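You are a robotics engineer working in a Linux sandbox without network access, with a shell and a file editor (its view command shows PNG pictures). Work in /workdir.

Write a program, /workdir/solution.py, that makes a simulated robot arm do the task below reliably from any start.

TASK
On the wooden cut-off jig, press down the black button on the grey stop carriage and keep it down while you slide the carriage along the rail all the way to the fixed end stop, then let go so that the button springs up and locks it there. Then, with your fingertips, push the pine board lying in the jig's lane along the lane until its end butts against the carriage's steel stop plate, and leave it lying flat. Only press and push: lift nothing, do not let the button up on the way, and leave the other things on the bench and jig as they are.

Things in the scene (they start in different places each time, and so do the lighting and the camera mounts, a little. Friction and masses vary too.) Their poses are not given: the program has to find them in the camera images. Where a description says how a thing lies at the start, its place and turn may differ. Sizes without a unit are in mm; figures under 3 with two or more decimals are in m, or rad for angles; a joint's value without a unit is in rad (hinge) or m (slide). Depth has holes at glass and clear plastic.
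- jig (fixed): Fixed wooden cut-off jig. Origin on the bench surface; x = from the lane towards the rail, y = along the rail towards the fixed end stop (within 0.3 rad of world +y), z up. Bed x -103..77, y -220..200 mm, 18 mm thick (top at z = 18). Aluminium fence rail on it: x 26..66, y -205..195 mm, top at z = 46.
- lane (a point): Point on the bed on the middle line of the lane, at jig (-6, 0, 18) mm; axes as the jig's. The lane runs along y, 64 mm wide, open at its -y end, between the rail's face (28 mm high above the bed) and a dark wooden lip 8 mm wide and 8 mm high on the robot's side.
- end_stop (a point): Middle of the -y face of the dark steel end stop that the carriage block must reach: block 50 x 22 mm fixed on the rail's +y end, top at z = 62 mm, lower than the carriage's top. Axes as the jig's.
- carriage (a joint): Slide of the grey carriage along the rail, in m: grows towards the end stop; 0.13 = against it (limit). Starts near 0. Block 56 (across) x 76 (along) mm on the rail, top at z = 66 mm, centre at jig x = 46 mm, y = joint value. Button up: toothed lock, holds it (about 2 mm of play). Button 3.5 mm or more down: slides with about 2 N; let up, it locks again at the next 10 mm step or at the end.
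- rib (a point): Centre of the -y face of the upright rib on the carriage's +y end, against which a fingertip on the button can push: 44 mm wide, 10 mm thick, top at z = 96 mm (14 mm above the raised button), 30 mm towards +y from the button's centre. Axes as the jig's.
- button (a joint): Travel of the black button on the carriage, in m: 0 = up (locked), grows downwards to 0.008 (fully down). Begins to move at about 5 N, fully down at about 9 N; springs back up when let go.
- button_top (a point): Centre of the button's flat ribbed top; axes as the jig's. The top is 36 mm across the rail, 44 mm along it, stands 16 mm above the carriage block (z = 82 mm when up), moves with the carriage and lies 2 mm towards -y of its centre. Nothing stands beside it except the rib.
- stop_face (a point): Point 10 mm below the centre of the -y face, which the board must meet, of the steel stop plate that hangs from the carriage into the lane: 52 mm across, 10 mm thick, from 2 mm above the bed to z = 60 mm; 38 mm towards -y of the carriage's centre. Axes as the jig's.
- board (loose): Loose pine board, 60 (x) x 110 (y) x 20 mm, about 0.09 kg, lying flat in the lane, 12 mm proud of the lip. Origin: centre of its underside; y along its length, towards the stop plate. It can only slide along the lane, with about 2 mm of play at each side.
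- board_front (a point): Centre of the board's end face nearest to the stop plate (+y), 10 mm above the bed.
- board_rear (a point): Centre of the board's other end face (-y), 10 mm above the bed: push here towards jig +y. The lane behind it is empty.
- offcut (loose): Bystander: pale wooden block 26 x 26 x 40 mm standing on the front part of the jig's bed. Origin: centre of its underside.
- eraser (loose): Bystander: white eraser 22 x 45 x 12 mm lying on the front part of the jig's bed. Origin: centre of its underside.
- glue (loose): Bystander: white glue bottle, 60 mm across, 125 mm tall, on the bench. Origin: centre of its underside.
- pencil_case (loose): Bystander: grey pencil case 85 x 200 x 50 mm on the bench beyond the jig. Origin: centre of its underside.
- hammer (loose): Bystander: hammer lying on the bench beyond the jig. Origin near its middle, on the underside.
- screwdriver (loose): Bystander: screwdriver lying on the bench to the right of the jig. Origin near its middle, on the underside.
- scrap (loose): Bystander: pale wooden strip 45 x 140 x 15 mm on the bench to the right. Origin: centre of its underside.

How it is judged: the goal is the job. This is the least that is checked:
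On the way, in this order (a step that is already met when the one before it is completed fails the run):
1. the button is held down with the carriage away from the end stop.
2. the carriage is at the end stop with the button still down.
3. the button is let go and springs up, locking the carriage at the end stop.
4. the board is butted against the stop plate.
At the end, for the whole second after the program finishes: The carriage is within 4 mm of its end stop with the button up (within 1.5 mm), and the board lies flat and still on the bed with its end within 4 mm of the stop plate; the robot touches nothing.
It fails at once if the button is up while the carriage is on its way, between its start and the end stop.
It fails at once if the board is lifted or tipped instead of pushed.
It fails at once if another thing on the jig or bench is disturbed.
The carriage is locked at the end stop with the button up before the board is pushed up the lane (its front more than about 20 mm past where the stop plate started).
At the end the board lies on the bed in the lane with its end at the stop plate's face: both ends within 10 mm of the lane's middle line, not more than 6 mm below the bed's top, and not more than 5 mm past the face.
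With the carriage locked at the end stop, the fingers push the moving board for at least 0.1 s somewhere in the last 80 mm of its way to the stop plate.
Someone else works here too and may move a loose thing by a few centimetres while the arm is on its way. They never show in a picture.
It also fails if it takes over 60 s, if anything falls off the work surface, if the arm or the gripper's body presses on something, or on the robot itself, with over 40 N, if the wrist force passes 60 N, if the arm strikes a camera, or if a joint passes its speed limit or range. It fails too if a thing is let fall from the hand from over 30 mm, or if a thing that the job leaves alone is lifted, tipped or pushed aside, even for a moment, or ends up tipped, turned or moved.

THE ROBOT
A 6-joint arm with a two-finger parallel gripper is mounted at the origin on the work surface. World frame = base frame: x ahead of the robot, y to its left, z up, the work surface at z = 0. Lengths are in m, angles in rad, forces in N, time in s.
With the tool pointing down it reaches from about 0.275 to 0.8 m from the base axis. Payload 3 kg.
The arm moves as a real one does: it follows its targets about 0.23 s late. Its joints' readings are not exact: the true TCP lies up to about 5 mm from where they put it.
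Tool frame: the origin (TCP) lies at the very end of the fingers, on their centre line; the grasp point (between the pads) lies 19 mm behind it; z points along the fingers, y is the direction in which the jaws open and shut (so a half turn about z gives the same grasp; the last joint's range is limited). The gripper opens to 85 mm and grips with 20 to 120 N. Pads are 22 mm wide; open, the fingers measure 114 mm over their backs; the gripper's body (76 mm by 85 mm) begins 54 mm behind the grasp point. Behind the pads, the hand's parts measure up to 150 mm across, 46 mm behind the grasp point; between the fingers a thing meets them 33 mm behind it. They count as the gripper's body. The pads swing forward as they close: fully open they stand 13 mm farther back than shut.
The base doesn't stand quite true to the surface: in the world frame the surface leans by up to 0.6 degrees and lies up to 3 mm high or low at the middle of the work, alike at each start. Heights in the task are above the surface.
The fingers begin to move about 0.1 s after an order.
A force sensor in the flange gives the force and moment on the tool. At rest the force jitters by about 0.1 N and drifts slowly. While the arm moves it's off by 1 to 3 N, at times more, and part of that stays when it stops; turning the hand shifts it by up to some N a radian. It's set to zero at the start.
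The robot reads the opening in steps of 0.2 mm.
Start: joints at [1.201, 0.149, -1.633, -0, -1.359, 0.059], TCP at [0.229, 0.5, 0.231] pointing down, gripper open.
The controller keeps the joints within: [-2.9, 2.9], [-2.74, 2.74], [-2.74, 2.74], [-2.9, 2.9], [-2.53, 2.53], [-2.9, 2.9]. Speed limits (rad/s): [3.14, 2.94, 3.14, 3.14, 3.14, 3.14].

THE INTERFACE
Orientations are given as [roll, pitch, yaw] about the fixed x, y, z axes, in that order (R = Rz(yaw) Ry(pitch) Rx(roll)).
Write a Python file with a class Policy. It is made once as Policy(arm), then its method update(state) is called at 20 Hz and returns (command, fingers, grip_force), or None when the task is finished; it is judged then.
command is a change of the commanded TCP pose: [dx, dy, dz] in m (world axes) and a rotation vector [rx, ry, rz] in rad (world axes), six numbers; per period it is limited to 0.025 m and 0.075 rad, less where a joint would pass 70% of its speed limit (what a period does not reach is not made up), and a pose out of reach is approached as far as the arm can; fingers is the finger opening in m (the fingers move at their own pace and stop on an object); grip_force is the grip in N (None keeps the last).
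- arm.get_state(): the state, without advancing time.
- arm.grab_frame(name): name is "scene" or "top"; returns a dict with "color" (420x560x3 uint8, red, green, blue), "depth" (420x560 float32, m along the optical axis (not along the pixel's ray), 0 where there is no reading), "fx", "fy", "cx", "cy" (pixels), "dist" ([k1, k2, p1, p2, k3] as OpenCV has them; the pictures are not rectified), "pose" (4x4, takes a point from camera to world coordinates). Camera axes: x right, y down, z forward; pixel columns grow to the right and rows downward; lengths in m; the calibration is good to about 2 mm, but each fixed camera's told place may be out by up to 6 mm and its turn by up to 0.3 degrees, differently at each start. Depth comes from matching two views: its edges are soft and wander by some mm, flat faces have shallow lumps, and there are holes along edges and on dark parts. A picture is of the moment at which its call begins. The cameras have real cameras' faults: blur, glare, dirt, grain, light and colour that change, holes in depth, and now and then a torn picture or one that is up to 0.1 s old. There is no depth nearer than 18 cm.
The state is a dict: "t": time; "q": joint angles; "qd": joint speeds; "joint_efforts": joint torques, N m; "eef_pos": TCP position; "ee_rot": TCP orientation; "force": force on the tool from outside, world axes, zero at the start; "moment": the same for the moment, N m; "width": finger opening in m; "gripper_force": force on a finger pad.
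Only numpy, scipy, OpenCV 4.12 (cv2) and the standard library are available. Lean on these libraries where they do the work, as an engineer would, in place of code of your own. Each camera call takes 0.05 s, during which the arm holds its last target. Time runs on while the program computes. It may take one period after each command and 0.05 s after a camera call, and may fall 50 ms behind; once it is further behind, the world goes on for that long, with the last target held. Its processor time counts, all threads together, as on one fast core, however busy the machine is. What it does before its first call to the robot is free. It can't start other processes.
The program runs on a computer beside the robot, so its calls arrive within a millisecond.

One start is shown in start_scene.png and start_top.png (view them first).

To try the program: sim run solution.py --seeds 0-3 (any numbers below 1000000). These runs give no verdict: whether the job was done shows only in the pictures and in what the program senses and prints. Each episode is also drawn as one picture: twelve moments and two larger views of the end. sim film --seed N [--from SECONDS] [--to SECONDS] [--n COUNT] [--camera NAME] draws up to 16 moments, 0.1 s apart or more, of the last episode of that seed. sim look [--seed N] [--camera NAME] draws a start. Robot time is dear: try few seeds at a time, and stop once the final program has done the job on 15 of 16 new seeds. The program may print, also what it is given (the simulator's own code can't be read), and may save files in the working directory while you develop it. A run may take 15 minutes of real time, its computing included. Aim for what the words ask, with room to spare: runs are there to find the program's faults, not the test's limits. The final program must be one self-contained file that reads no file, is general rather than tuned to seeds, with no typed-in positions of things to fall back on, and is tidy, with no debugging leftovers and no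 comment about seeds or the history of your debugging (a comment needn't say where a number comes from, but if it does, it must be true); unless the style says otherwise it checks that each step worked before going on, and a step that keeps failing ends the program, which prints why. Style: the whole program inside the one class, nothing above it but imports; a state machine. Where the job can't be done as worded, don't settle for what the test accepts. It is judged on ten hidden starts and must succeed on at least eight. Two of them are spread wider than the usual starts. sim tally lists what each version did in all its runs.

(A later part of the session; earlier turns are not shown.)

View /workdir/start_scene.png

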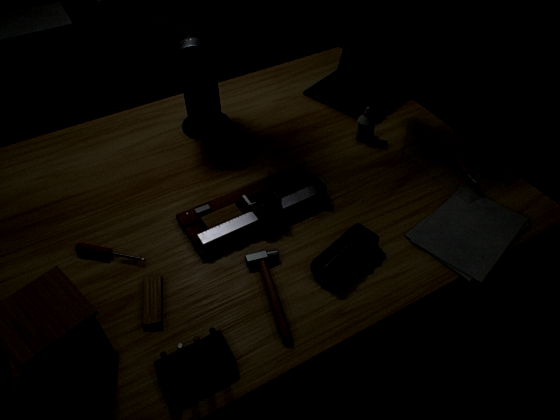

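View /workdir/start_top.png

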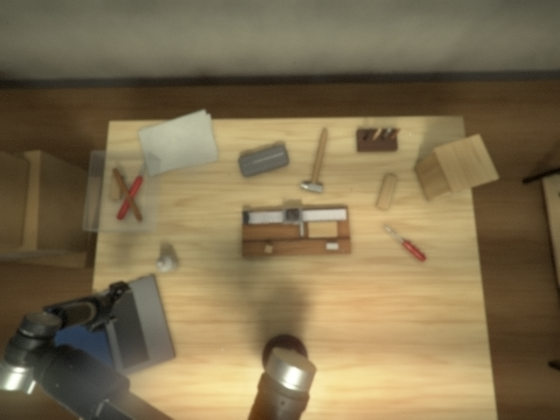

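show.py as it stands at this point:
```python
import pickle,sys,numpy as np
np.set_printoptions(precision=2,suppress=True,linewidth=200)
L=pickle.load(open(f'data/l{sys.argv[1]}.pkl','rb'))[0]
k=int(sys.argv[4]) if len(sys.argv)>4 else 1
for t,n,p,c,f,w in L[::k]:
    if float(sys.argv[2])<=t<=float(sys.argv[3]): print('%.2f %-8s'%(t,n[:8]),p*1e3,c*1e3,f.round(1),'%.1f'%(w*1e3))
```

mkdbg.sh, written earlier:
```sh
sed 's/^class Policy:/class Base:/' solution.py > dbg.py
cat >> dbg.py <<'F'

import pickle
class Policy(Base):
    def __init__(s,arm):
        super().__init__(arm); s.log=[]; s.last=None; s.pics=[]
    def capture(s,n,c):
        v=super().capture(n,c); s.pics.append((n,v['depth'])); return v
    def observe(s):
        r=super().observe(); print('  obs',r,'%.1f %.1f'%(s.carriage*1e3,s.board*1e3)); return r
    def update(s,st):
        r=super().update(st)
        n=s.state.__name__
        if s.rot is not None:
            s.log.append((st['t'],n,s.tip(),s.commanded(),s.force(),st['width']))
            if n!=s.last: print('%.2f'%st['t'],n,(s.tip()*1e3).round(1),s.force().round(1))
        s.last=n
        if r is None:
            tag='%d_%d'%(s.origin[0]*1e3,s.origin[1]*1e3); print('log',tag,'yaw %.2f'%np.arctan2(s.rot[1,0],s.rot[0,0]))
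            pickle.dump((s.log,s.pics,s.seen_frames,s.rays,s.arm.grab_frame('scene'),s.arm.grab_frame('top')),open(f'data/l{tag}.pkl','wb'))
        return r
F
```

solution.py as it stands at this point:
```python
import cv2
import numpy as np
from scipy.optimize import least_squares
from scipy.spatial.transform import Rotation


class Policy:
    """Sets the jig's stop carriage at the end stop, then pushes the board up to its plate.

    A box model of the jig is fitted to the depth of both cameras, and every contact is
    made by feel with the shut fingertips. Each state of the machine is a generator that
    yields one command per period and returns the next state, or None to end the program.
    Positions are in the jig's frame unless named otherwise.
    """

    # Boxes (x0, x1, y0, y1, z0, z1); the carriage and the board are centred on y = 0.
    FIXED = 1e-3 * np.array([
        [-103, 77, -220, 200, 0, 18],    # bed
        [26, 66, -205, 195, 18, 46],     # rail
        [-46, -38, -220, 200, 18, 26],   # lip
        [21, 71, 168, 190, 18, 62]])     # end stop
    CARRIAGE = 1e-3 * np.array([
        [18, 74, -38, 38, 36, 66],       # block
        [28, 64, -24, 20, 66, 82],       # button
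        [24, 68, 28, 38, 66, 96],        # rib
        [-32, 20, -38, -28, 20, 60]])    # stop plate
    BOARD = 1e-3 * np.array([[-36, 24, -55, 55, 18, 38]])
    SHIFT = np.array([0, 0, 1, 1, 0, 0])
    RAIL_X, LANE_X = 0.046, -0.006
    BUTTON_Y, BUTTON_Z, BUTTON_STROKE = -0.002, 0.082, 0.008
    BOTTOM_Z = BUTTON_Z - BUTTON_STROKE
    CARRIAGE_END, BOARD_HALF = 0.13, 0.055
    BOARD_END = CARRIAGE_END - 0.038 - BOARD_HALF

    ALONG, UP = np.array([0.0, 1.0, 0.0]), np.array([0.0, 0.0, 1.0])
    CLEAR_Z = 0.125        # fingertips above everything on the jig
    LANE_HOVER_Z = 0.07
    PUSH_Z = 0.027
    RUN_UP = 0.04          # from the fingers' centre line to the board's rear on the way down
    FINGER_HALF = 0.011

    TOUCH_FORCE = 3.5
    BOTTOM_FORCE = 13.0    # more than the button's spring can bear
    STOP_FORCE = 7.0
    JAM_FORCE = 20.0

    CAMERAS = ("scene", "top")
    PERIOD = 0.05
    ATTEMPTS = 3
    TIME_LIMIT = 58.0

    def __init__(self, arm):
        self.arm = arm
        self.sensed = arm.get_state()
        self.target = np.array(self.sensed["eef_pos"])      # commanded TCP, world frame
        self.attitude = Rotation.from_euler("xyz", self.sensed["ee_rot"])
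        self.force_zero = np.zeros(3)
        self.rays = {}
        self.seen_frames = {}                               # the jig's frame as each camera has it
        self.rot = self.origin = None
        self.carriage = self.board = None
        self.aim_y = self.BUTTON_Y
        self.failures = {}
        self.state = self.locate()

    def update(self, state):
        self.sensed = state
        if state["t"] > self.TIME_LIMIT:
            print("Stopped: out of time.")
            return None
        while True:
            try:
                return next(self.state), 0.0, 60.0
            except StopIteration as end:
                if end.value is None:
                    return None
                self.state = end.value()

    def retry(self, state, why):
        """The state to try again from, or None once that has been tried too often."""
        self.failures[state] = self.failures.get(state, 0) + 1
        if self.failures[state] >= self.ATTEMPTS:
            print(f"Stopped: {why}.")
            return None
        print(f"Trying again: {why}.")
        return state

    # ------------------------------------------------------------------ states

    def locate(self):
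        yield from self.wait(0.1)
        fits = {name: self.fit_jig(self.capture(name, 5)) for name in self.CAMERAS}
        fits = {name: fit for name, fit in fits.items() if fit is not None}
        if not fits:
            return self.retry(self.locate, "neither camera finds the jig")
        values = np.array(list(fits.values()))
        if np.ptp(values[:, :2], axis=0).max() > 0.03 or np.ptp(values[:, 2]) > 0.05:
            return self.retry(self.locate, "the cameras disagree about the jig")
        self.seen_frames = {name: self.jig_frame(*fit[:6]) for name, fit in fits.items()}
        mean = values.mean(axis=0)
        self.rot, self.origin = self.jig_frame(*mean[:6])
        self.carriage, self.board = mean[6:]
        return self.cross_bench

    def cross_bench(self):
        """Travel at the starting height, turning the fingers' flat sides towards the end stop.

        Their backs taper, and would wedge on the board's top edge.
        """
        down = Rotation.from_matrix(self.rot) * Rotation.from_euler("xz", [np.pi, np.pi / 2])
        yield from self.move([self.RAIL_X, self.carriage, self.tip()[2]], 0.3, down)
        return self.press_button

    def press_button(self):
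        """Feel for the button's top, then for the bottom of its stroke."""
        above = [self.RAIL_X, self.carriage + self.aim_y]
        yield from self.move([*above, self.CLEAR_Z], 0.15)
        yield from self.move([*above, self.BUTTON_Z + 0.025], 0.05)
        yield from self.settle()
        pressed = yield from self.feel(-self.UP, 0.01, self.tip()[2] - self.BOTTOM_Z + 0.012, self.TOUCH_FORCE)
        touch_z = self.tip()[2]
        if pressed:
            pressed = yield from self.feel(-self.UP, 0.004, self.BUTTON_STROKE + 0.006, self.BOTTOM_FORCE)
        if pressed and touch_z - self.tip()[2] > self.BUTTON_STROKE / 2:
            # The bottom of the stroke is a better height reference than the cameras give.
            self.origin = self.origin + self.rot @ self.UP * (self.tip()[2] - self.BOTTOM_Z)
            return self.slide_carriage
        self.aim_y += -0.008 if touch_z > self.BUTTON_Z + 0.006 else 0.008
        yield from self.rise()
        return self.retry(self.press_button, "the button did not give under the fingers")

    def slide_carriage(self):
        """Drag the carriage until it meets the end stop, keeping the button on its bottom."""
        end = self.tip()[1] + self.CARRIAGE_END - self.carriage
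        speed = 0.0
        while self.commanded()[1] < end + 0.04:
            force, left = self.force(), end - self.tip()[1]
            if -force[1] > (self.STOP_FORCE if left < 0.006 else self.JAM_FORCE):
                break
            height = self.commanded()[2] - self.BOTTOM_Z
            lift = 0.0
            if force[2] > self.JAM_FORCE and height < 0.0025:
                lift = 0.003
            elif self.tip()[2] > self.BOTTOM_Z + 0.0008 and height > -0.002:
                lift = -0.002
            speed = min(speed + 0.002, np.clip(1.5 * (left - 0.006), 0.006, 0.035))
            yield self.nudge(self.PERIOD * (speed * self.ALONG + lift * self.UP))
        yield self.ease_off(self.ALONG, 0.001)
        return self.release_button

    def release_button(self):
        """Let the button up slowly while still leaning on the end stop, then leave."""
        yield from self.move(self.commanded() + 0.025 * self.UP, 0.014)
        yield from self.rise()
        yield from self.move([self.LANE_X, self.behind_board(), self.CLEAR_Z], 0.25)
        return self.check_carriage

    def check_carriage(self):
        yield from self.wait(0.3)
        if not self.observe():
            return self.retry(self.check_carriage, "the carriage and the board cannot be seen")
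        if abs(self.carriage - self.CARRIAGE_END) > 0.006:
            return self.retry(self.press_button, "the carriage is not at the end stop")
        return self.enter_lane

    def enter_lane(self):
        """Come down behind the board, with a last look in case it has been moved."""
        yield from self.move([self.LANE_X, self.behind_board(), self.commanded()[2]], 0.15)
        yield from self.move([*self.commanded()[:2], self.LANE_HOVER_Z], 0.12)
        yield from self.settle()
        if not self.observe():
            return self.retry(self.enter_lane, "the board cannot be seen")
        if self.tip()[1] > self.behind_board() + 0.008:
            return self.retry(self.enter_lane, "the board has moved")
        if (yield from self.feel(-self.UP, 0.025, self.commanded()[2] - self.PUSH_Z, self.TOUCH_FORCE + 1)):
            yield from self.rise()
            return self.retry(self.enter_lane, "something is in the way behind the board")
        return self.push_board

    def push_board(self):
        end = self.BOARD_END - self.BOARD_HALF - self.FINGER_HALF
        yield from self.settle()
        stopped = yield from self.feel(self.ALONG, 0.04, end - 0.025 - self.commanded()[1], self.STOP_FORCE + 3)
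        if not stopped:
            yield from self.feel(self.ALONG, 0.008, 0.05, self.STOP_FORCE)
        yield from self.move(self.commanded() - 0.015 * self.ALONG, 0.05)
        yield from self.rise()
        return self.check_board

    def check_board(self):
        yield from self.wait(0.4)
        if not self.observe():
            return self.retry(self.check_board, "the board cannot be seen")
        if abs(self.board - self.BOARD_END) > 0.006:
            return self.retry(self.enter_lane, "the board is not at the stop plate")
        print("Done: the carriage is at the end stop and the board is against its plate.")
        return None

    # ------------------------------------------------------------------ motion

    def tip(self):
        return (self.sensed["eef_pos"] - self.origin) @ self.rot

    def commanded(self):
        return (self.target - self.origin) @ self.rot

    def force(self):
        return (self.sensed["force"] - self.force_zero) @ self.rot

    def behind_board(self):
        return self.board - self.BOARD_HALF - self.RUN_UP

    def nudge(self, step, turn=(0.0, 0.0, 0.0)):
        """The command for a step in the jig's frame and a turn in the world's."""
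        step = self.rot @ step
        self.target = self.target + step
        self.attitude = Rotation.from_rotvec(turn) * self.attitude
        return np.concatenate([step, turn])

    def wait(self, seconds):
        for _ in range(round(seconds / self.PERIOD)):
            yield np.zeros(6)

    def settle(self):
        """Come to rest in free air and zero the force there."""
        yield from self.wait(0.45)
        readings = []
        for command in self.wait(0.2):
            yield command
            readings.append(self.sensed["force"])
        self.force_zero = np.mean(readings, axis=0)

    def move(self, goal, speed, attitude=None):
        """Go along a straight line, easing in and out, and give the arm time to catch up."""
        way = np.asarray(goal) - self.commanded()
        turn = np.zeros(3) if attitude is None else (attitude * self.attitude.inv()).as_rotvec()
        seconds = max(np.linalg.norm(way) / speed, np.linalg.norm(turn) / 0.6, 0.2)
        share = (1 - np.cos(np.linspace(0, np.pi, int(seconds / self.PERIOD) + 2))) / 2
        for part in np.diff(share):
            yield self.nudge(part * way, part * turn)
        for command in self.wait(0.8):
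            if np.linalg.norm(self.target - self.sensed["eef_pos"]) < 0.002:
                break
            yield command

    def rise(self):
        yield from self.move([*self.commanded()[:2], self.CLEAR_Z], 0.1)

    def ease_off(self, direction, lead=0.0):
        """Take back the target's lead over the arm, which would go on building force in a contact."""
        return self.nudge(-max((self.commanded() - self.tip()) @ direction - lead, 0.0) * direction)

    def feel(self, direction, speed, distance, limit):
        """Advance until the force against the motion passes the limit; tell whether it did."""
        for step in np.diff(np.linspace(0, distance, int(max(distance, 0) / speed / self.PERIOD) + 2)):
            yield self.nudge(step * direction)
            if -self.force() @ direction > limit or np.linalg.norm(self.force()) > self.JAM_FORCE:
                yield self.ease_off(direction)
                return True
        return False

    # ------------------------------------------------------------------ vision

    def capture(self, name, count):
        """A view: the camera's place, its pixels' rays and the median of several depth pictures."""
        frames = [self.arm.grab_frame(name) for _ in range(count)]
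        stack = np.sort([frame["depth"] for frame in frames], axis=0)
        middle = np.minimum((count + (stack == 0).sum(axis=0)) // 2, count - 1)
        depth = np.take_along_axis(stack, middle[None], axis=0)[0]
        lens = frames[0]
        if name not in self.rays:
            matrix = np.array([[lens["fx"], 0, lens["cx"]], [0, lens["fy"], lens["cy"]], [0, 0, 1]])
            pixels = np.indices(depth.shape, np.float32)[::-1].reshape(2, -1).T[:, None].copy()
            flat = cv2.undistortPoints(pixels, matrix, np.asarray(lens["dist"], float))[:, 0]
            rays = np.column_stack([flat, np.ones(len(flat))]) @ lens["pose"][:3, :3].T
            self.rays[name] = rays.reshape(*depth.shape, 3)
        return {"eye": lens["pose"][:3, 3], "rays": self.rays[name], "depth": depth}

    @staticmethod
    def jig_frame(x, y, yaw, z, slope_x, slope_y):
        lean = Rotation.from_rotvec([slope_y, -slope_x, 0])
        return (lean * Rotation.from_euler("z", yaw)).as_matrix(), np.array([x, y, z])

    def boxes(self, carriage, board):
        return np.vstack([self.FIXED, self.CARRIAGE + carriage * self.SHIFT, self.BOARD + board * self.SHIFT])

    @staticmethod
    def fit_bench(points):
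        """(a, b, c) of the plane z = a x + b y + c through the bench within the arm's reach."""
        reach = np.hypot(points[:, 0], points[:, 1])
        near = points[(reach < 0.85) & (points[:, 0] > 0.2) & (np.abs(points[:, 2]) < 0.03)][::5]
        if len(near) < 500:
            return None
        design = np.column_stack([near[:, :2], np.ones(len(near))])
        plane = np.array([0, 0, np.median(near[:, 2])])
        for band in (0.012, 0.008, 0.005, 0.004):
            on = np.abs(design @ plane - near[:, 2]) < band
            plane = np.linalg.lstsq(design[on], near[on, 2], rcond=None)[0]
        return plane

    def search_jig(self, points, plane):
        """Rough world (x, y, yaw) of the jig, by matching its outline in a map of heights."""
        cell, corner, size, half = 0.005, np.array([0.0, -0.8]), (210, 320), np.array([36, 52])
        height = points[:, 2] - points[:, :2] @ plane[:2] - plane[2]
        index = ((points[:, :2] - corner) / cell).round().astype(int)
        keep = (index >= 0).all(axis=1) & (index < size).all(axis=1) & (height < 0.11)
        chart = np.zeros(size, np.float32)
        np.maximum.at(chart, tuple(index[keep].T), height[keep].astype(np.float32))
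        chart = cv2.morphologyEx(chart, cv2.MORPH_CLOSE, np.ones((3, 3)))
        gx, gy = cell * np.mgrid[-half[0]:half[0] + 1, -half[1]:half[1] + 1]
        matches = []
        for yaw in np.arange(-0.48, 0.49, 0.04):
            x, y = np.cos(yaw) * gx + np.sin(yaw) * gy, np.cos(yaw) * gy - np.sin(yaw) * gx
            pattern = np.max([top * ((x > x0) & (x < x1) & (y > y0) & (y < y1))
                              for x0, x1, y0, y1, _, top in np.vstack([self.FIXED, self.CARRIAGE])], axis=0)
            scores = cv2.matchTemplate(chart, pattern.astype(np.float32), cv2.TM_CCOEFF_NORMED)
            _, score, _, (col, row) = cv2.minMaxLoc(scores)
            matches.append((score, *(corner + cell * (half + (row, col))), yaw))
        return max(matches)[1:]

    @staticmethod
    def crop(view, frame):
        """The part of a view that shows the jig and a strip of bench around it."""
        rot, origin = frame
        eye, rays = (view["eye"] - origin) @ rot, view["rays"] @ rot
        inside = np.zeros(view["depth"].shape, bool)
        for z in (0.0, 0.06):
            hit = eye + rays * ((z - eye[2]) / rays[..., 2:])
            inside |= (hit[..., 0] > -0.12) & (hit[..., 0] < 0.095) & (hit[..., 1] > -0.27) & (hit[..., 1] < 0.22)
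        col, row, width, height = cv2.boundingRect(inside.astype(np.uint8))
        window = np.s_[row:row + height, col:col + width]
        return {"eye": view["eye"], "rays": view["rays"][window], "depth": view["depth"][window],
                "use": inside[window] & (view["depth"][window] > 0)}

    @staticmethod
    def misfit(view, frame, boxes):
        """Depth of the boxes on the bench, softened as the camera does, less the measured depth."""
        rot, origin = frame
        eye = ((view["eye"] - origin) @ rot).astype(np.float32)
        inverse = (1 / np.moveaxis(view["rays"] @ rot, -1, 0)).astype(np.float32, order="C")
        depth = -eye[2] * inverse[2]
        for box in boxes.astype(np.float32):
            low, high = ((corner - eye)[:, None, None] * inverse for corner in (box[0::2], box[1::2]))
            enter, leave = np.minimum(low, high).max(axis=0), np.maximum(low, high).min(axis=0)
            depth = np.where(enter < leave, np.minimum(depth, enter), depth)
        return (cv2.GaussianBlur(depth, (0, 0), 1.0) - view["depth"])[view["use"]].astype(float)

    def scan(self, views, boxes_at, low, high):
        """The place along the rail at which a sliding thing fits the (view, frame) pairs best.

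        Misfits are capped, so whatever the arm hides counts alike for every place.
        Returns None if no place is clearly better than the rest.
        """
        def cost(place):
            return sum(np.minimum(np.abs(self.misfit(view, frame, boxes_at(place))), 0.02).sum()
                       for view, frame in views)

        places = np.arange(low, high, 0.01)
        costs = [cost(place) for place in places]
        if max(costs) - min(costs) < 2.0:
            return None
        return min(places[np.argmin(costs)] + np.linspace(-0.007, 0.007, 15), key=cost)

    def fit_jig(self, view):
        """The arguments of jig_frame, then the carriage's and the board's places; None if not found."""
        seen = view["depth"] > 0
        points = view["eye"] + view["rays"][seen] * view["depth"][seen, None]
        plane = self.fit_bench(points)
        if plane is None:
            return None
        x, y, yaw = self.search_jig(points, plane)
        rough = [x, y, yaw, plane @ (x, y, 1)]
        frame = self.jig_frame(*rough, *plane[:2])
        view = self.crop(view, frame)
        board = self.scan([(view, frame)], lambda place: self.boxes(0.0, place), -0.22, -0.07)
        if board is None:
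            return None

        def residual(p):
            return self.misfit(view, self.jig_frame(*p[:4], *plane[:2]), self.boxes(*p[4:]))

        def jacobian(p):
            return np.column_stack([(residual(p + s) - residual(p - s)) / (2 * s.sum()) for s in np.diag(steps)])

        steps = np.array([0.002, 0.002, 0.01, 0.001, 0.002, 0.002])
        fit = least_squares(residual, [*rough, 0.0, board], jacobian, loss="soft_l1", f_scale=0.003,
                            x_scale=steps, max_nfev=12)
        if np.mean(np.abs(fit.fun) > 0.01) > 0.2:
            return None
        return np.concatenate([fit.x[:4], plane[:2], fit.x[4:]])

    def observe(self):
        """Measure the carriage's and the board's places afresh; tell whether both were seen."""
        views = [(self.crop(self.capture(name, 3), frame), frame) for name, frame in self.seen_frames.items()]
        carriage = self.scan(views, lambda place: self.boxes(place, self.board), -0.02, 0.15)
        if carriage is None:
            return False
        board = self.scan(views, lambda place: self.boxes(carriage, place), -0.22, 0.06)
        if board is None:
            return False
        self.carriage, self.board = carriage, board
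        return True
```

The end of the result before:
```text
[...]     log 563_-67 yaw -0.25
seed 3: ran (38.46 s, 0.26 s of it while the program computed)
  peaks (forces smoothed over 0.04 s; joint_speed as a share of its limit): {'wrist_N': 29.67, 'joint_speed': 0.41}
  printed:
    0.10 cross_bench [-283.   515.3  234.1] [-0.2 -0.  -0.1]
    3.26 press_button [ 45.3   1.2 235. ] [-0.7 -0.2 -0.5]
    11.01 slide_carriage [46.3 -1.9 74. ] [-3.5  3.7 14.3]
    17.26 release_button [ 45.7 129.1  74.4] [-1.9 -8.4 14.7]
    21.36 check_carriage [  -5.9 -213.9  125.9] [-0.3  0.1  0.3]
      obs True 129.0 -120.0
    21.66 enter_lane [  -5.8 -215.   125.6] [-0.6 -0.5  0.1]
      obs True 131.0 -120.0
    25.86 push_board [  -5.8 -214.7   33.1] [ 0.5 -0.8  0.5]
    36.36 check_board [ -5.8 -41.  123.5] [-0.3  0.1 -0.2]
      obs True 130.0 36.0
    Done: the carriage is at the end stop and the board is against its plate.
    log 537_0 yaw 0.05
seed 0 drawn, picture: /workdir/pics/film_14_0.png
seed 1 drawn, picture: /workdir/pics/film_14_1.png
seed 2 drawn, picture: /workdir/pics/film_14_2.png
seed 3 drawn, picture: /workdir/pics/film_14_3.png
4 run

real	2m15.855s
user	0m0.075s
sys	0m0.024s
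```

```bash
cd /workdir; python3 show.py 415_-165 10.9 19.5 3; echo; python3 show.py 415_-165 26 34.5 4; cat > summ.py <<'E'
import pickle,sys,numpy as np
np.set_printoptions(precision=1,suppress=True,linewidth=200)
for tag in sys.argv[1:]:
    L=pickle.load(open(f'data/l{tag}.pkl','rb'))[0]
    g=lambda n:(np.array([l[2] for l in L if l[1]==n])*1e3,np.array([l[4] for l in L if l[1]==n]))
    p,f=g('slide_carriage'); o=f'{tag:9s} slide z {p[:,2].min():.1f}..{p[:,2].max():.1f} Fz {f[:,2].min():.0f}..{f[:,2].max():.0f} Fy(mid) {f[20:-20,1].min():.1f} trav {p[-1,1]-p[0,1]:.1f}'
    e=p[-1,1]; p,f=g('release_button'); k=np.argmax(p[:,2]>80); o+=f' | rel back {e-p[:k,1].min():.1f}'
    p,f=g('push_board'); k=np.argmax(p[:,1]); m=p[:,1]<p[k,1]-3; m[k:]=False; m[:12]=False
    o+=f' | push ymax {p[k,1]:.1f} z {p[12:k,2].min():.1f}..{p[12:k,2].max():.1f} |F|way {abs(f[m]).max(0)} |F|max {abs(f).max(0)}'
    print(o)
E
python3 summ.py 503_-11 415_-165 563_-67 537_0
```

```text
11.04 press_bu [46.23 -1.2  79.12] [46.   -1.16 79.12] [-1.3  1.8 13.1] -0.0
11.19 slide_ca [46.25 -1.21 74.  ] [46.   -0.56 74.02] [-1.5  2.2 15.6] -0.0
11.34 slide_ca [46.24 -1.22 73.99] [46.    0.94 74.02] [-1.8  1.9 15.3] -0.0
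11.49 slide_ca [46.24 -1.21 73.98] [46.    3.34 74.02] [-1.5  2.  15.5] -0.0
11.64 slide_ca [46.31 -0.5  73.8 ] [46.    6.64 74.32] [-4.1 -2.2 29.5] -0.0
11.79 slide_ca [46.4   1.5  73.74] [46.   10.84 74.77] [-7.2 -2.4 35.1] -0.0
11.94 slide_ca [46.33  5.08 73.79] [46.   15.89 75.22] [-4.1 -2.9 29.9] 0.0
12.09 slide_ca [46.27  9.59 73.82] [46.   21.14 75.67] [-1.2 -2.7 24.7] 0.0
12.24 slide_ca [46.17 14.77 73.83] [46.   26.39 75.97] [ 1.2 -2.1 19.4] -0.0
12.39 slide_ca [46.09 20.17 73.87] [46.   31.64 75.97] [ 4.2 -3.  13.6] 0.0
12.54 slide_ca [46.1  25.47 73.84] [46.   36.89 75.97] [ 3.5 -2.3 13.4] 0.0
12.69 slide_ca [46.11 30.76 73.84] [46.   42.14 75.97] [ 3.9 -2.  12.4] 0.0
12.84 slide_ca [46.11 36.04 73.81] [46.   47.39 75.97] [ 5.  -2.4 11.2] 0.0
12.99 slide_ca [46.12 41.3  73.79] [46.   52.64 75.97] [ 4.9 -3.3 11. ] 0.0
13.14 slide_ca [46.11 46.58 73.76] [46.   57.89 75.97] [ 4.5 -2.3 10.9] 0.0
13.29 slide_ca [46.12 51.83 73.74] [46.   63.14 75.97] [ 5.1 -2.1 10.1] 0.0
13.44 slide_ca [46.13 57.1  73.72] [46.   68.39 75.97] [ 4.7 -2.3  9.3] 0.0
13.59 slide_ca [46.14 62.38 73.69] [46.   73.64 75.97] [ 5.  -3.2  8.9] 0.0
13.74 slide_ca [46.14 67.64 73.67] [46.   78.89 75.97] [ 5.4 -2.6  8.8] 0.0
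13.89 slide_ca [46.13 72.93 73.64] [46.   84.14 75.97] [ 4.8 -2.6  7.6] 0.0
14.04 slide_ca [46.14 78.18 73.65] [46.   89.39 75.97] [ 5.3 -2.7  8.8] 0.0
14.19 slide_ca [46.16 83.44 73.67] [46.   94.64 75.97] [ 5.8 -2.6  8.9] 0.0
14.34 slide_ca [46.17 88.7  73.68] [46.   99.89 75.97] [ 4.5 -2.4  8.6] 0.0
14.49 slide_ca [46.18 93.96 73.69] [ 46.   105.14  75.97] [ 5.  -2.1  8.4] 0.0
14.64 slide_ca [46.18 99.23 73.69] [ 46.   110.35  75.97] [ 5.  -1.9  8.8] 0.0
14.79 slide_ca [ 46.19 104.48  73.7 ] [ 46.   114.67  75.97] [ 5.3 -2.9  8.2] 0.0
14.94 slide_ca [ 46.19 109.39  73.72] [ 46.   117.85  75.97] [ 4.3 -2.1  8.1] 0.0
15.09 slide_ca [ 46.22 113.49  73.74] [ 46.   120.05  75.97] [ 4.8 -3.1  8.6] 0.0
15.24 slide_ca [ 46.22 116.58  73.75] [ 46.   121.47  75.97] [ 5.4 -2.   7.5] 0.0
15.39 slide_ca [ 46.21 118.75  73.75] [ 46.   122.41  75.97] [ 4.9 -2.5  8. ] 0.0
15.54 slide_ca [ 46.22 120.22  73.76] [ 46.   123.31  75.97] [ 5.1 -2.6  7.8] 0.0
15.69 slide_ca [ 46.22 121.28  73.75] [ 46.   124.21  75.97] [ 5.  -2.5  7.6] 0.0
15.84 slide_ca [ 46.23 122.23  73.76] [ 46.   125.11  75.97] [ 4.4 -2.4  7.6] 0.0
15.99 slide_ca [ 46.22 123.13  73.76] [ 46.   126.01  75.97] [ 4.3 -2.6  7.8] 0.0
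16.14 slide_ca [ 46.22 124.05  73.76] [ 46.   126.91  75.97] [ 4.4 -2.7  7.8] 0.0
16.29 slide_ca [ 46.22 124.95  73.75] [ 46.   127.81  75.97] [ 4.7 -2.2  8.3] 0.0
16.44 slide_ca [ 46.22 125.85  73.76] [ 46.   128.71  75.97] [ 4.7 -2.4  8.1] 0.0
16.59 slide_ca [ 46.23 126.75  73.77] [ 46.   129.61  75.97] [ 4.7 -2.3  8.1] 0.0
16.74 slide_ca [ 46.24 127.65  73.77] [ 46.   130.51  75.97] [ 4.8 -2.1  8.6] 0.0
16.89 slide_ca [ 46.23 128.57  73.76] [ 46.   131.41  75.97] [ 5.  -2.3  8.1] 0.0
17.04 slide_ca [ 46.24 129.36  73.77] [ 46.   132.31  75.97] [ 3.7 -6.8  8. ] 0.0
17.19 release_ [ 46.1  129.87  73.74] [ 46.   130.5   76.16] [ 3.2 -6.5  8. ] 0.0
17.34 release_ [ 46.09 129.88  73.73] [ 46.   130.5   77.14] [ 3.3 -6.8  7.9] 0.0
17.49 release_ [ 46.1  129.87  73.74] [ 46.   130.5   78.89] [ 3.7 -6.8  8.3] 0.0
17.64 release_ [ 46.26 129.84  74.34] [ 46.  130.5  81.3] [-1.2 -5.6  7.6] 0.0
17.79 release_ [ 46.2  129.88  75.6 ] [ 46.   130.5   84.19] [ 0.7 -5.8  7.1] 0.0
17.94 release_ [ 45.96 130.    77.34] [ 46.   130.5   87.38] [ 4.3 -4.4  6.4] 0.0
18.09 release_ [ 44.99 130.3   79.29] [ 46.   130.5   90.64] [ 5.4 -1.6  5.2] 0.0
18.24 release_ [ 43.51 130.65  81.35] [ 46.   130.5   93.75] [ 4.8 -1.3  4.5] 0.0
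18.39 release_ [ 41.87 131.09  85.55] [ 46.  130.5  96.5] [ 1.1 -0.3 -0.8] 0.0
18.54 release_ [ 44.75 130.54  92.27] [ 46.   130.5   98.71] [ 0.7  0.  -0.3] 0.0
18.69 release_ [ 45.71 130.98  96.33] [ 46.   130.5  100.22] [ 1.3 -0.4 -0.6] 0.0
18.84 release_ [ 46.05 131.27  98.85] [ 46.   130.5  100.92] [ 0.6 -0.1 -0.6] 0.0
18.99 release_ [ 46.18 131.3  100.41] [ 46.   130.5  109.27] [ 1.  -0.6 -0.5] 0.0
19.14 release_ [ 45.89 131.39 103.07] [ 46.  130.5 125. ] [ 0.7 -0.7 -1.1] 0.0
19.29 release_ [ 46.11 131.05 114.98] [ 46.  130.5 125. ] [ 1.4 -0.  -1.3] 0.0
19.44 release_ [ 46.96 130.84 123.23] [ 46.  130.5 125. ] [ 0.7 -0.3 -0.7] 0.0

26.04 push_boa [  -5.9  -202.75   28.88] [  -6. -203.   27.] [ 0.  -1.2  0. ] 0.0
26.24 push_boa [  -5.61 -202.56   27.79] [  -6. -203.   27.] [ 0.1 -0.4 -0.5] 0.0
26.44 push_boa [  -5.57 -202.58   27.63] [  -6. -203.   27.] [-0.1 -0.5 -0.4] 0.0
26.64 push_boa [  -5.89 -202.25   27.19] [  -6.   -195.05   27.  ] [-0.  -0.2  0.6] 0.0
26.84 push_boa [  -7.4  -195.59   22.85] [  -6.   -187.11   27.  ] [-0.9 -0.1 -0.1] 0.0
27.04 push_boa [  -6.28 -189.01   25.65] [  -6.   -179.16   27.  ] [ 0.1 -0.   0.9] 0.0
27.24 push_boa [  -5.78 -181.66   27.2 ] [  -6.   -171.21   27.  ] [-0.   0.4  0.2] 0.0
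27.44 push_boa [  -5.73 -173.85   27.43] [  -6.   -163.27   27.  ] [-0.5  0.   0.1] 0.0
27.64 push_boa [  -5.72 -165.96   27.52] [  -6.   -155.32   27.  ] [ 0.4 -0.3 -0.5] 0.0
27.84 push_boa [  -5.72 -158.03   27.55] [  -6.   -147.37   27.  ] [-0.  -0.1 -0.1] 0.0
28.04 push_boa [  -5.74 -150.11   27.54] [  -6.   -139.43   27.  ] [ 0.4 -0.5 -0.1] 0.0
28.24 push_boa [  -5.75 -142.17   27.55] [  -6.   -131.48   27.  ] [ 0.2 -0.6  0.1] 0.0
28.44 push_boa [  -5.74 -134.23   27.56] [  -6.   -123.53   27.  ] [-0.2 -0.8  0.1] 0.0
28.64 push_boa [  -5.78 -126.32   27.57] [  -6.   -115.59   27.  ] [-0.1 -1.  -0.2] 0.0
28.84 push_boa [  -5.77 -118.37   27.56] [  -6.   -107.64   27.  ] [-0.2 -0.1 -0.1] 0.0
29.04 push_boa [  -5.79 -110.43   27.56] [ -6.   -99.69  27.  ] [ 0.4 -0.2 -0.1] 0.0
29.24 push_boa [  -5.79 -102.49   27.57] [ -6.   -91.75  27.  ] [-0.3  0.3 -0.3] 0.0
29.44 push_boa [ -5.81 -94.55  27.57] [ -6.  -83.8  27. ] [-0.2 -0.3 -0.4] 0.0
29.64 push_boa [ -5.81 -86.62  27.58] [ -6.   -75.85  27.  ] [-0.  -0.7 -0. ] 0.0
29.84 push_boa [ -5.82 -78.69  27.58] [ -6.   -67.91  27.  ] [-0.  -0.6 -0.1] 0.0
30.04 push_boa [ -5.83 -70.76  27.58] [ -6.   -59.96  27.  ] [-0.1 -0.6  0.3] 0.0
30.24 push_boa [ -5.84 -62.82  27.57] [ -6.  -53.6  27. ] [ 0.3  0.5 -0.3] 0.0
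30.44 push_boa [ -5.82 -55.86  27.64] [ -6.   -52.02  27.  ] [ 1.  -0.   0.1] 0.0
30.64 push_boa [ -5.73 -52.85  27.65] [ -6.   -50.43  27.  ] [-0.4 -0.3  0.3] 0.0
30.84 push_boa [ -5.83 -51.01  27.58] [ -6.   -48.84  27.  ] [ 0.5 -0.3  0.3] 0.0
31.04 push_boa [ -5.88 -49.34  27.55] [ -6.   -47.25  27.  ] [-0.4 -0.8  0.2] 0.0
31.24 push_boa [ -5.88 -47.72  27.56] [ -6.   -45.67  27.  ] [-0.5 -0.7  0.4] 0.0
31.44 push_boa [ -5.89 -46.11  27.54] [ -6.   -44.08  27.  ] [-0.3 -0.8  0.5] 0.0
31.64 push_boa [ -5.89 -44.53  27.55] [ -6.   -42.49  27.  ] [-0.4 -0.2  0.1] 0.0
31.84 push_boa [ -5.9  -42.94  27.54] [ -6.  -40.9  27. ] [-0.7 -0.4  0.4] 0.0
32.04 push_boa [ -5.89 -41.35  27.54] [ -6.   -39.32  27.  ] [ 0.  -0.5  0.2] 0.0
32.24 push_boa [ -5.89 -39.78  27.56] [ -6.   -37.73  27.  ] [-0.3 -1.   0.1] 0.0
32.44 push_boa [ -5.89 -38.19  27.55] [ -6.   -36.14  27.  ] [-0.5 -0.3  0.3] 0.0
32.64 push_boa [ -5.88 -36.62  27.57] [ -6.   -34.56  27.  ] [-0.1 -0.2  0.1] 0.0
32.84 push_boa [ -5.88 -35.02  27.56] [ -6.   -32.97  27.  ] [-0.6 -0.3  0. ] 0.0
33.04 push_boa [ -4.99 -34.52  28.04] [ -6.   -34.52  27.  ] [ 0.  -9.2 -0.4] 0.0
33.24 push_boa [ -4.8  -34.48  28.29] [ -6.   -45.77  27.  ] [ -2.  -12.9  -0.3] 0.0
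33.44 push_boa [ -4.7  -37.06  28.39] [ -6.   -49.52  27.  ] [-0.5  0.8 -0. ] 0.0
33.64 push_boa [ -4.57 -45.81  27.97] [ -6.   -49.52  27.  ] [-0.1 -0.3  0.8] 0.0
33.84 push_boa [ -5.74 -48.49  27.45] [ -6.   -49.52  29.4 ] [-0.2  0.9  0.1] 0.0
34.04 push_boa [ -6.49 -48.76  28.06] [ -6.   -49.52  47.2 ] [-0.1 -0.3 -0.5] 0.0
34.24 push_boa [ -7.64 -48.05  38.28] [ -6.   -49.52  76.  ] [-0.8 -0.1 -0.1] 0.0
34.44 push_boa [ -5.78 -49.19  65.78] [ -6.   -49.52 104.8 ] [ 0.1 -0.   0. ] 0.0
503_-11   slide z 73.9..74.0 Fz 12..22 Fy(mid) -2.9 trav 129.9 | rel back 0.2 | push ymax -29.7 z 24.8..29.0 |F|way [1.  1.1 1.3] |F|max [ 2.4 11.   1.7]
415_-165  slide z 73.6..74.0 Fz 7..38 Fy(mid) -3.3 trav 130.7 | rel back -0.2 | push ymax -34.5 z 22.8..28.2 |F|way [1.  1.5 1.2] |F|max [ 2.  13.   1.2]
563_-67   slide z 73.6..74.0 Fz 9..22 Fy(mid) -3.3 trav 130.2 | rel back 0.1 | push ymax -32.0 z 23.8..28.6 |F|way [1.2 1.4 1.6] |F|max [2.4 9.5 2.1]
537_0     slide z 73.9..75.3 Fz 7..28 Fy(mid) -3.3 trav 131.0 | rel back 0.1 | push ymax -26.2 z 23.3..27.8 |F|way [1.  1.7 1.3] |F|max [ 2.2 10.9  1.4]
```

```bash
cd /workdir; cat > ed.py <<'E'
s=open('solution.py').read()
def between(a,b,new):
    global s
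    i=s.index(a); j=s.index(b,i); s=s[:i]+new+s[j:]
def rep(a,b):
    global s
    assert a in s,a
    s=s.replace(a,b)
rep('''        yield from self.move([self.RAIL_X, self.carriage, self.tip()[2]], 0.3, down)
''','''        yield from self.move([self.RAIL_X, self.carriage, self.tip()[2]], 0.25, down)
        if np.linalg.norm(self.commanded() - self.tip()) > 0.004:
            self.take_pose_as_target()
            return self.retry(self.cross_bench, "the arm did not arrive above the carriage")
''')
rep('''        self.target = np.array(self.sensed["eef_pos"])      # commanded TCP, world frame
        self.attitude = Rotation.from_euler("xyz", self.sensed["ee_rot"])
''','''        self.target = self.attitude = None                  # commanded TCP pose, world frame
        self.take_pose_as_target()
''')
rep('''    def tip(self):
''','''    def take_pose_as_target(self):
        self.target = np.array(self.sensed["eef_pos"])
        self.attitude = Rotation.from_euler("xyz", self.sensed["ee_rot"])

    def tip(self):
''')
between("    def slide_carriage","    def check_carriage",'''    def slide_carriage(self):
        """Drag the carriage until it meets the end stop, keeping the button on its bottom."""
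        end = self.tip()[1] + self.CARRIAGE_END - self.carriage
        speed = 0.0
        yield self.nudge(0.001 * self.UP)       # the bottom is hard: take some of the load off it
        while self.commanded()[1] < end + 0.04:
            force, left = self.force(), end - self.tip()[1]
            if -force[1] > (self.STOP_FORCE if left < 0.006 else self.JAM_FORCE):
                break
            height = self.commanded()[2] - self.BOTTOM_Z
            lift = 0.0
            if force[2] > self.JAM_FORCE and height < 0.0025:
                lift = 0.004
            elif self.tip()[2] > self.BOTTOM_Z + 0.0008 and height > -0.002:
                lift = -0.003
            speed = min(speed + 0.001, np.clip(1.5 * (left - 0.006), 0.006, 0.035))
            yield self.nudge(self.PERIOD * (speed * self.ALONG + lift * self.UP))
        yield self.ease_off(self.ALONG, 0.001)
        return self.release_button

    def release_button(self):
        """Rise slowly while still leaning on the end stop, and feel the button follow the fingers up."""
        felt = []
        for command in self.move(self.commanded() + 0.025 * self.UP, 0.014):
            yield command
            felt.append((self.tip()[2], self.force()[2]))
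        heights, loads = np.transpose(felt)
        followed = heights[loads > np.mean(loads[-4:]) + 2.5]
        yield from self.rise()
        if followed.max(initial=0.0) < self.BUTTON_Z - 0.003:
            self.carriage = heights_y
            return self.retry(self.press_button, "the button did not spring up")
        yield from self.move([self.LANE_X, self.behind_board(), self.CLEAR_Z], 0.25)
        return self.check_carriage

'''.replace("            self.carriage = heights_y\n",""))
rep('''        end = self.tip()[1] + self.CARRIAGE_END - self.carriage
        speed = 0.0
''','''        end = self.tip()[1] + self.CARRIAGE_END - self.carriage
        speed = 0.0
''')
rep('''        yield self.ease_off(self.ALONG, 0.001)
''','''        self.carriage = min(self.CARRIAGE_END + self.tip()[1] - end, self.CARRIAGE_END)
        yield self.ease_off(self.ALONG, 0.001)
''')
rep("PUSH_Z = 0.027","PUSH_Z = 0.028")
between("    def feel","    # ------------------------------------------------------------------ vision",'''    def feel(self, direction, speed, distance, limit):
        """Advance until the force against the motion passes the limit; tell whether it did."""
        pace = 0.004
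        while distance > 0:
            pace = min(pace + 0.002, speed)
            step = min(pace * self.PERIOD, distance)
            distance -= step
            yield self.nudge(step * direction)
            if -self.force() @ direction > limit or np.linalg.norm(self.force()) > self.JAM_FORCE:
                yield self.ease_off(direction)
                return True
        return False

''')
open('solution.py','w').write(s)
E
python3 ed.py; sed -i "s/if n!=s.last: print.*/pass/" mkdbg.sh; sh mkdbg.sh; rm data/l*; sim run dbg.py --seeds 100-103; python3 summ.py $(ls data | sed -n 's/^l\(.*\).pkl/\1/p')
```

```text
seed 100: ran (39.74 s, 0.34 s of it while the program computed)
  peaks (forces smoothed over 0.04 s; joint_speed as a share of its limit): {'wrist_N': 28.64, 'joint_speed': 0.26}
  printed:
      obs True 130.0 -111.0
      obs True 130.0 -111.0
      obs True 131.0 39.0
    Done: the carriage is at the end stop and the board is against its plate.
    log 567_99 yaw -0.28
seed 101: ran (40.26 s, 0.36 s of it while the program computed)
  peaks (forces smoothed over 0.04 s; joint_speed as a share of its limit): {'wrist_N': 20.87, 'joint_speed': 0.29}
  printed:
      obs True 132.0 -127.0
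      obs True 132.0 -127.0
      obs True 131.0 40.0
    Done: the carriage is at the end stop and the board is against its plate.
    log 564_-114 yaw -0.24
seed 102: ran (39.22 s, 0.47 s of it while the program computed)
  peaks (forces smoothed over 0.04 s; joint_speed as a share of its limit): {'wrist_N': 24.78, 'joint_speed': 0.35}
  printed:
      obs True 130.0 -108.0
      obs True 131.0 -109.0
      obs True 130.0 38.0
    Done: the carriage is at the end stop and the board is against its plate.
    log 426_-89 yaw -0.12
seed 103: ran (38.89 s, 0.59 s of it while the program computed)
  peaks (forces smoothed over 0.04 s; joint_speed as a share of its limit): {'wrist_N': 24.89, 'joint_speed': 0.41}
  printed:
      obs True 131.0 -121.0
      obs True 130.0 -121.0
      obs True 130.0 40.0
    Done: the carriage is at the end stop and the board is against its plate.
    log 434_72 yaw 0.22
seed 100 drawn, picture: /workdir/pics/film_18_100.png
seed 101 drawn, picture: /workdir/pics/film_18_101.png
seed 102 drawn, picture: /workdir/pics/film_18_102.png
seed 103 drawn, picture: /workdir/pics/film_18_103.png
4 run
426_-89   slide z 73.7..74.9 Fz 8..23 Fy(mid) -3.1 trav 131.0 | rel back -0.2 | push ymax -30.5 z 25.5..28.8 |F|way [1.  1.5 1.5] |F|max [ 1.3 15.4  1.5]
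434_72    slide z 73.9..75.1 Fz 7..23 Fy(mid) -3.3 trav 130.3 | rel back 0.0 | push ymax -30.7 z 25.5..28.9 |F|way [1.  1.7 1.1] |F|max [ 1.9 10.2  1.1]
564_-114  slide z 74.0..74.3 Fz 8..20 Fy(mid) -3.1 trav 130.3 | rel back 0.2 | push ymax -28.1 z 25.1..28.7 |F|way [1.  1.5 1.1] |F|max [1.4 7.5 1.1]
567_99    slide z 73.9..74.5 Fz 14..22 Fy(mid) -2.9 trav 129.5 | rel back 0.2 | push ymax -23.8 z 26.7..28.7 |F|way [1.  1.3 1.2] |F|max [ 2.2 11.   3.6]
```

```bash
cd /workdir; sed -i 's/if abs(self.carriage - self.CARRIAGE_END) > 0.006:/if self.carriage < self.CARRIAGE_END - 0.005:/; s/if abs(self.board - self.BOARD_END) > 0.006:/if self.board < self.BOARD_END - 0.004:/' solution.py; sh mkdbg.sh; rm data/l*; sim run dbg.py --seeds 200-207 | grep -v drawn; python3 summ.py $(ls data | sed -n 's/^l\(.*\).pkl/\1/p')
```

```text
seed 200: ran (39.46 s, 0.16 s of it while the program computed)
  peaks (forces smoothed over 0.04 s; joint_speed as a share of its limit): {'wrist_N': 31.13, 'joint_speed': 0.29}
  printed:
      obs True 130.0 -116.0
      obs True 130.0 -117.0
      obs True 129.0 38.0
    Done: the carriage is at the end stop and the board is against its plate.
    log 484_137 yaw -0.20
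seed 201: ran (38.42 s, 0.27 s of it while the program computed)
  peaks (forces smoothed over 0.04 s; joint_speed as a share of its limit): {'wrist_N': 22.9, 'joint_speed': 0.39}
  printed:
      obs True 129.0 -111.0
      obs True 130.0 -111.0
      obs True 129.0 37.0
    Done: the carriage is at the end stop and the board is against its plate.
    log 434_41 yaw 0.14
seed 202: ran (39.49 s, 0.39 s of it while the program computed)
  peaks (forces smoothed over 0.04 s; joint_speed as a share of its limit): {'wrist_N': 30.03, 'joint_speed': 0.35}
  printed:
      obs True 129.0 -118.0
      obs True 129.0 -117.0
      obs True 128.0 38.0
    Done: the carriage is at the end stop and the board is against its plate.
    log 552_-78 yaw 0.11
seed 203: ran (39.24 s, 0.24 s of it while the program computed)
  peaks (forces smoothed over 0.04 s; joint_speed as a share of its limit): {'wrist_N': 20.67, 'joint_speed': 0.32}
  printed:
      obs True 130.0 -113.0
      obs True 130.0 -114.0
      obs True 130.0 38.0
    Done: the carriage is at the end stop and the board is against its plate.
    log 455_26 yaw -0.16
seed 204: ran (39.83 s, 0.28 s of it while the program computed)
  peaks (forces smoothed over 0.04 s; joint_speed as a share of its limit): {'wrist_N': 24.19, 'joint_speed': 0.28}
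  printed:
      obs True 130.0 -129.0
      obs True 130.0 -128.0
      obs True 129.0 38.0
    Done: the carriage is at the end stop and the board is against its plate.
    log 567_109 yaw -0.17
seed 205: ran (39.73 s, 0.18 s of it while the program computed)
  peaks (forces smoothed over 0.04 s; joint_speed as a share of its limit): {'wrist_N': 22.44, 'joint_speed': 0.29}
  printed:
      obs True 130.0 -119.0
      obs True 130.0 -119.0
      obs True 130.0 39.0
    Done: the carriage is at the end stop and the board is against its plate.
    log 572_70 yaw -0.18
seed 206: ran (38.9 s, 0.35 s of it while the program computed)
  peaks (forces smoothed over 0.04 s; joint_speed as a share of its limit): {'wrist_N': 22.32, 'joint_speed': 0.3}
  printed:
      obs True 129.0 -109.0
      obs True 129.0 -108.0
      obs True 129.0 38.0
    Done: the carriage is at the end stop and the board is against its plate.
    log 580_49 yaw -0.10
seed 207: ran (39.34 s, 0.14 s of it while the program computed)
  peaks (forces smoothed over 0.04 s; joint_speed as a share of its limit): {'wrist_N': 33.34, 'joint_speed': 0.37}
  printed:
      obs True 131.0 -109.0
      obs True 131.0 -109.0
      obs True 131.0 38.0
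    Done: the carriage is at the end stop and the board is against its plate.
    log 457_-66 yaw 0.05
8 run
434_41    slide z 73.9..75.3 Fz 7..21 Fy(mid) -3.9 trav 130.8 | rel back 0.1 | push ymax -31.7 z 25.6..28.8 |F|way [1.1 1.2 1.9] |F|max [ 2.5 12.1  1.9]
455_26    slide z 73.9..74.3 Fz 8..18 Fy(mid) -3.2 trav 130.5 | rel back 0.3 | push ymax -28.8 z 26.1..29.6 |F|way [1.3 1.7 1.3] |F|max [ 1.9 10.6  1.4]
457_-66   slide z 73.8..74.1 Fz 13..33 Fy(mid) -3.3 trav 130.2 | rel back -0.1 | push ymax -29.4 z 25.2..28.9 |F|way [1.  1.7 1.5] |F|max [ 1.8 10.7  1.7]
484_137   slide z 73.9..74.5 Fz 14..24 Fy(mid) -3.1 trav 130.1 | rel back 0.2 | push ymax -23.1 z 26.9..28.7 |F|way [1.4 1.7 0.9] |F|max [ 1.6 11.4  3.8]
552_-78   slide z 73.8..74.2 Fz 14..32 Fy(mid) -2.9 trav 130.6 | rel back 0.0 | push ymax -27.8 z 24.4..28.9 |F|way [1.1 1.5 1.3] |F|max [1.5 8.7 1.7]
567_109   slide z 73.9..74.2 Fz 14..21 Fy(mid) -2.6 trav 130.5 | rel back 0.2 | push ymax -25.4 z 27.6..29.8 |F|way [1.2 1.2 1. ] |F|max [ 2.2 11.7  2.9]
572_70    slide z 74.0..74.1 Fz 10..20 Fy(mid) -2.6 trav 130.3 | rel back 0.5 | push ymax -28.2 z 26.7..30.5 |F|way [1.  1.9 1.7] |F|max [ 1.6 11.1  2.2]
580_49    slide z 74.0..74.2 Fz 9..21 Fy(mid) -3.4 trav 129.8 | rel back 0.3 | push ymax -29.0 z 25.7..30.4 |F|way [1.2 1.2 1.3] |F|max [ 2.  11.2  1.3]
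```

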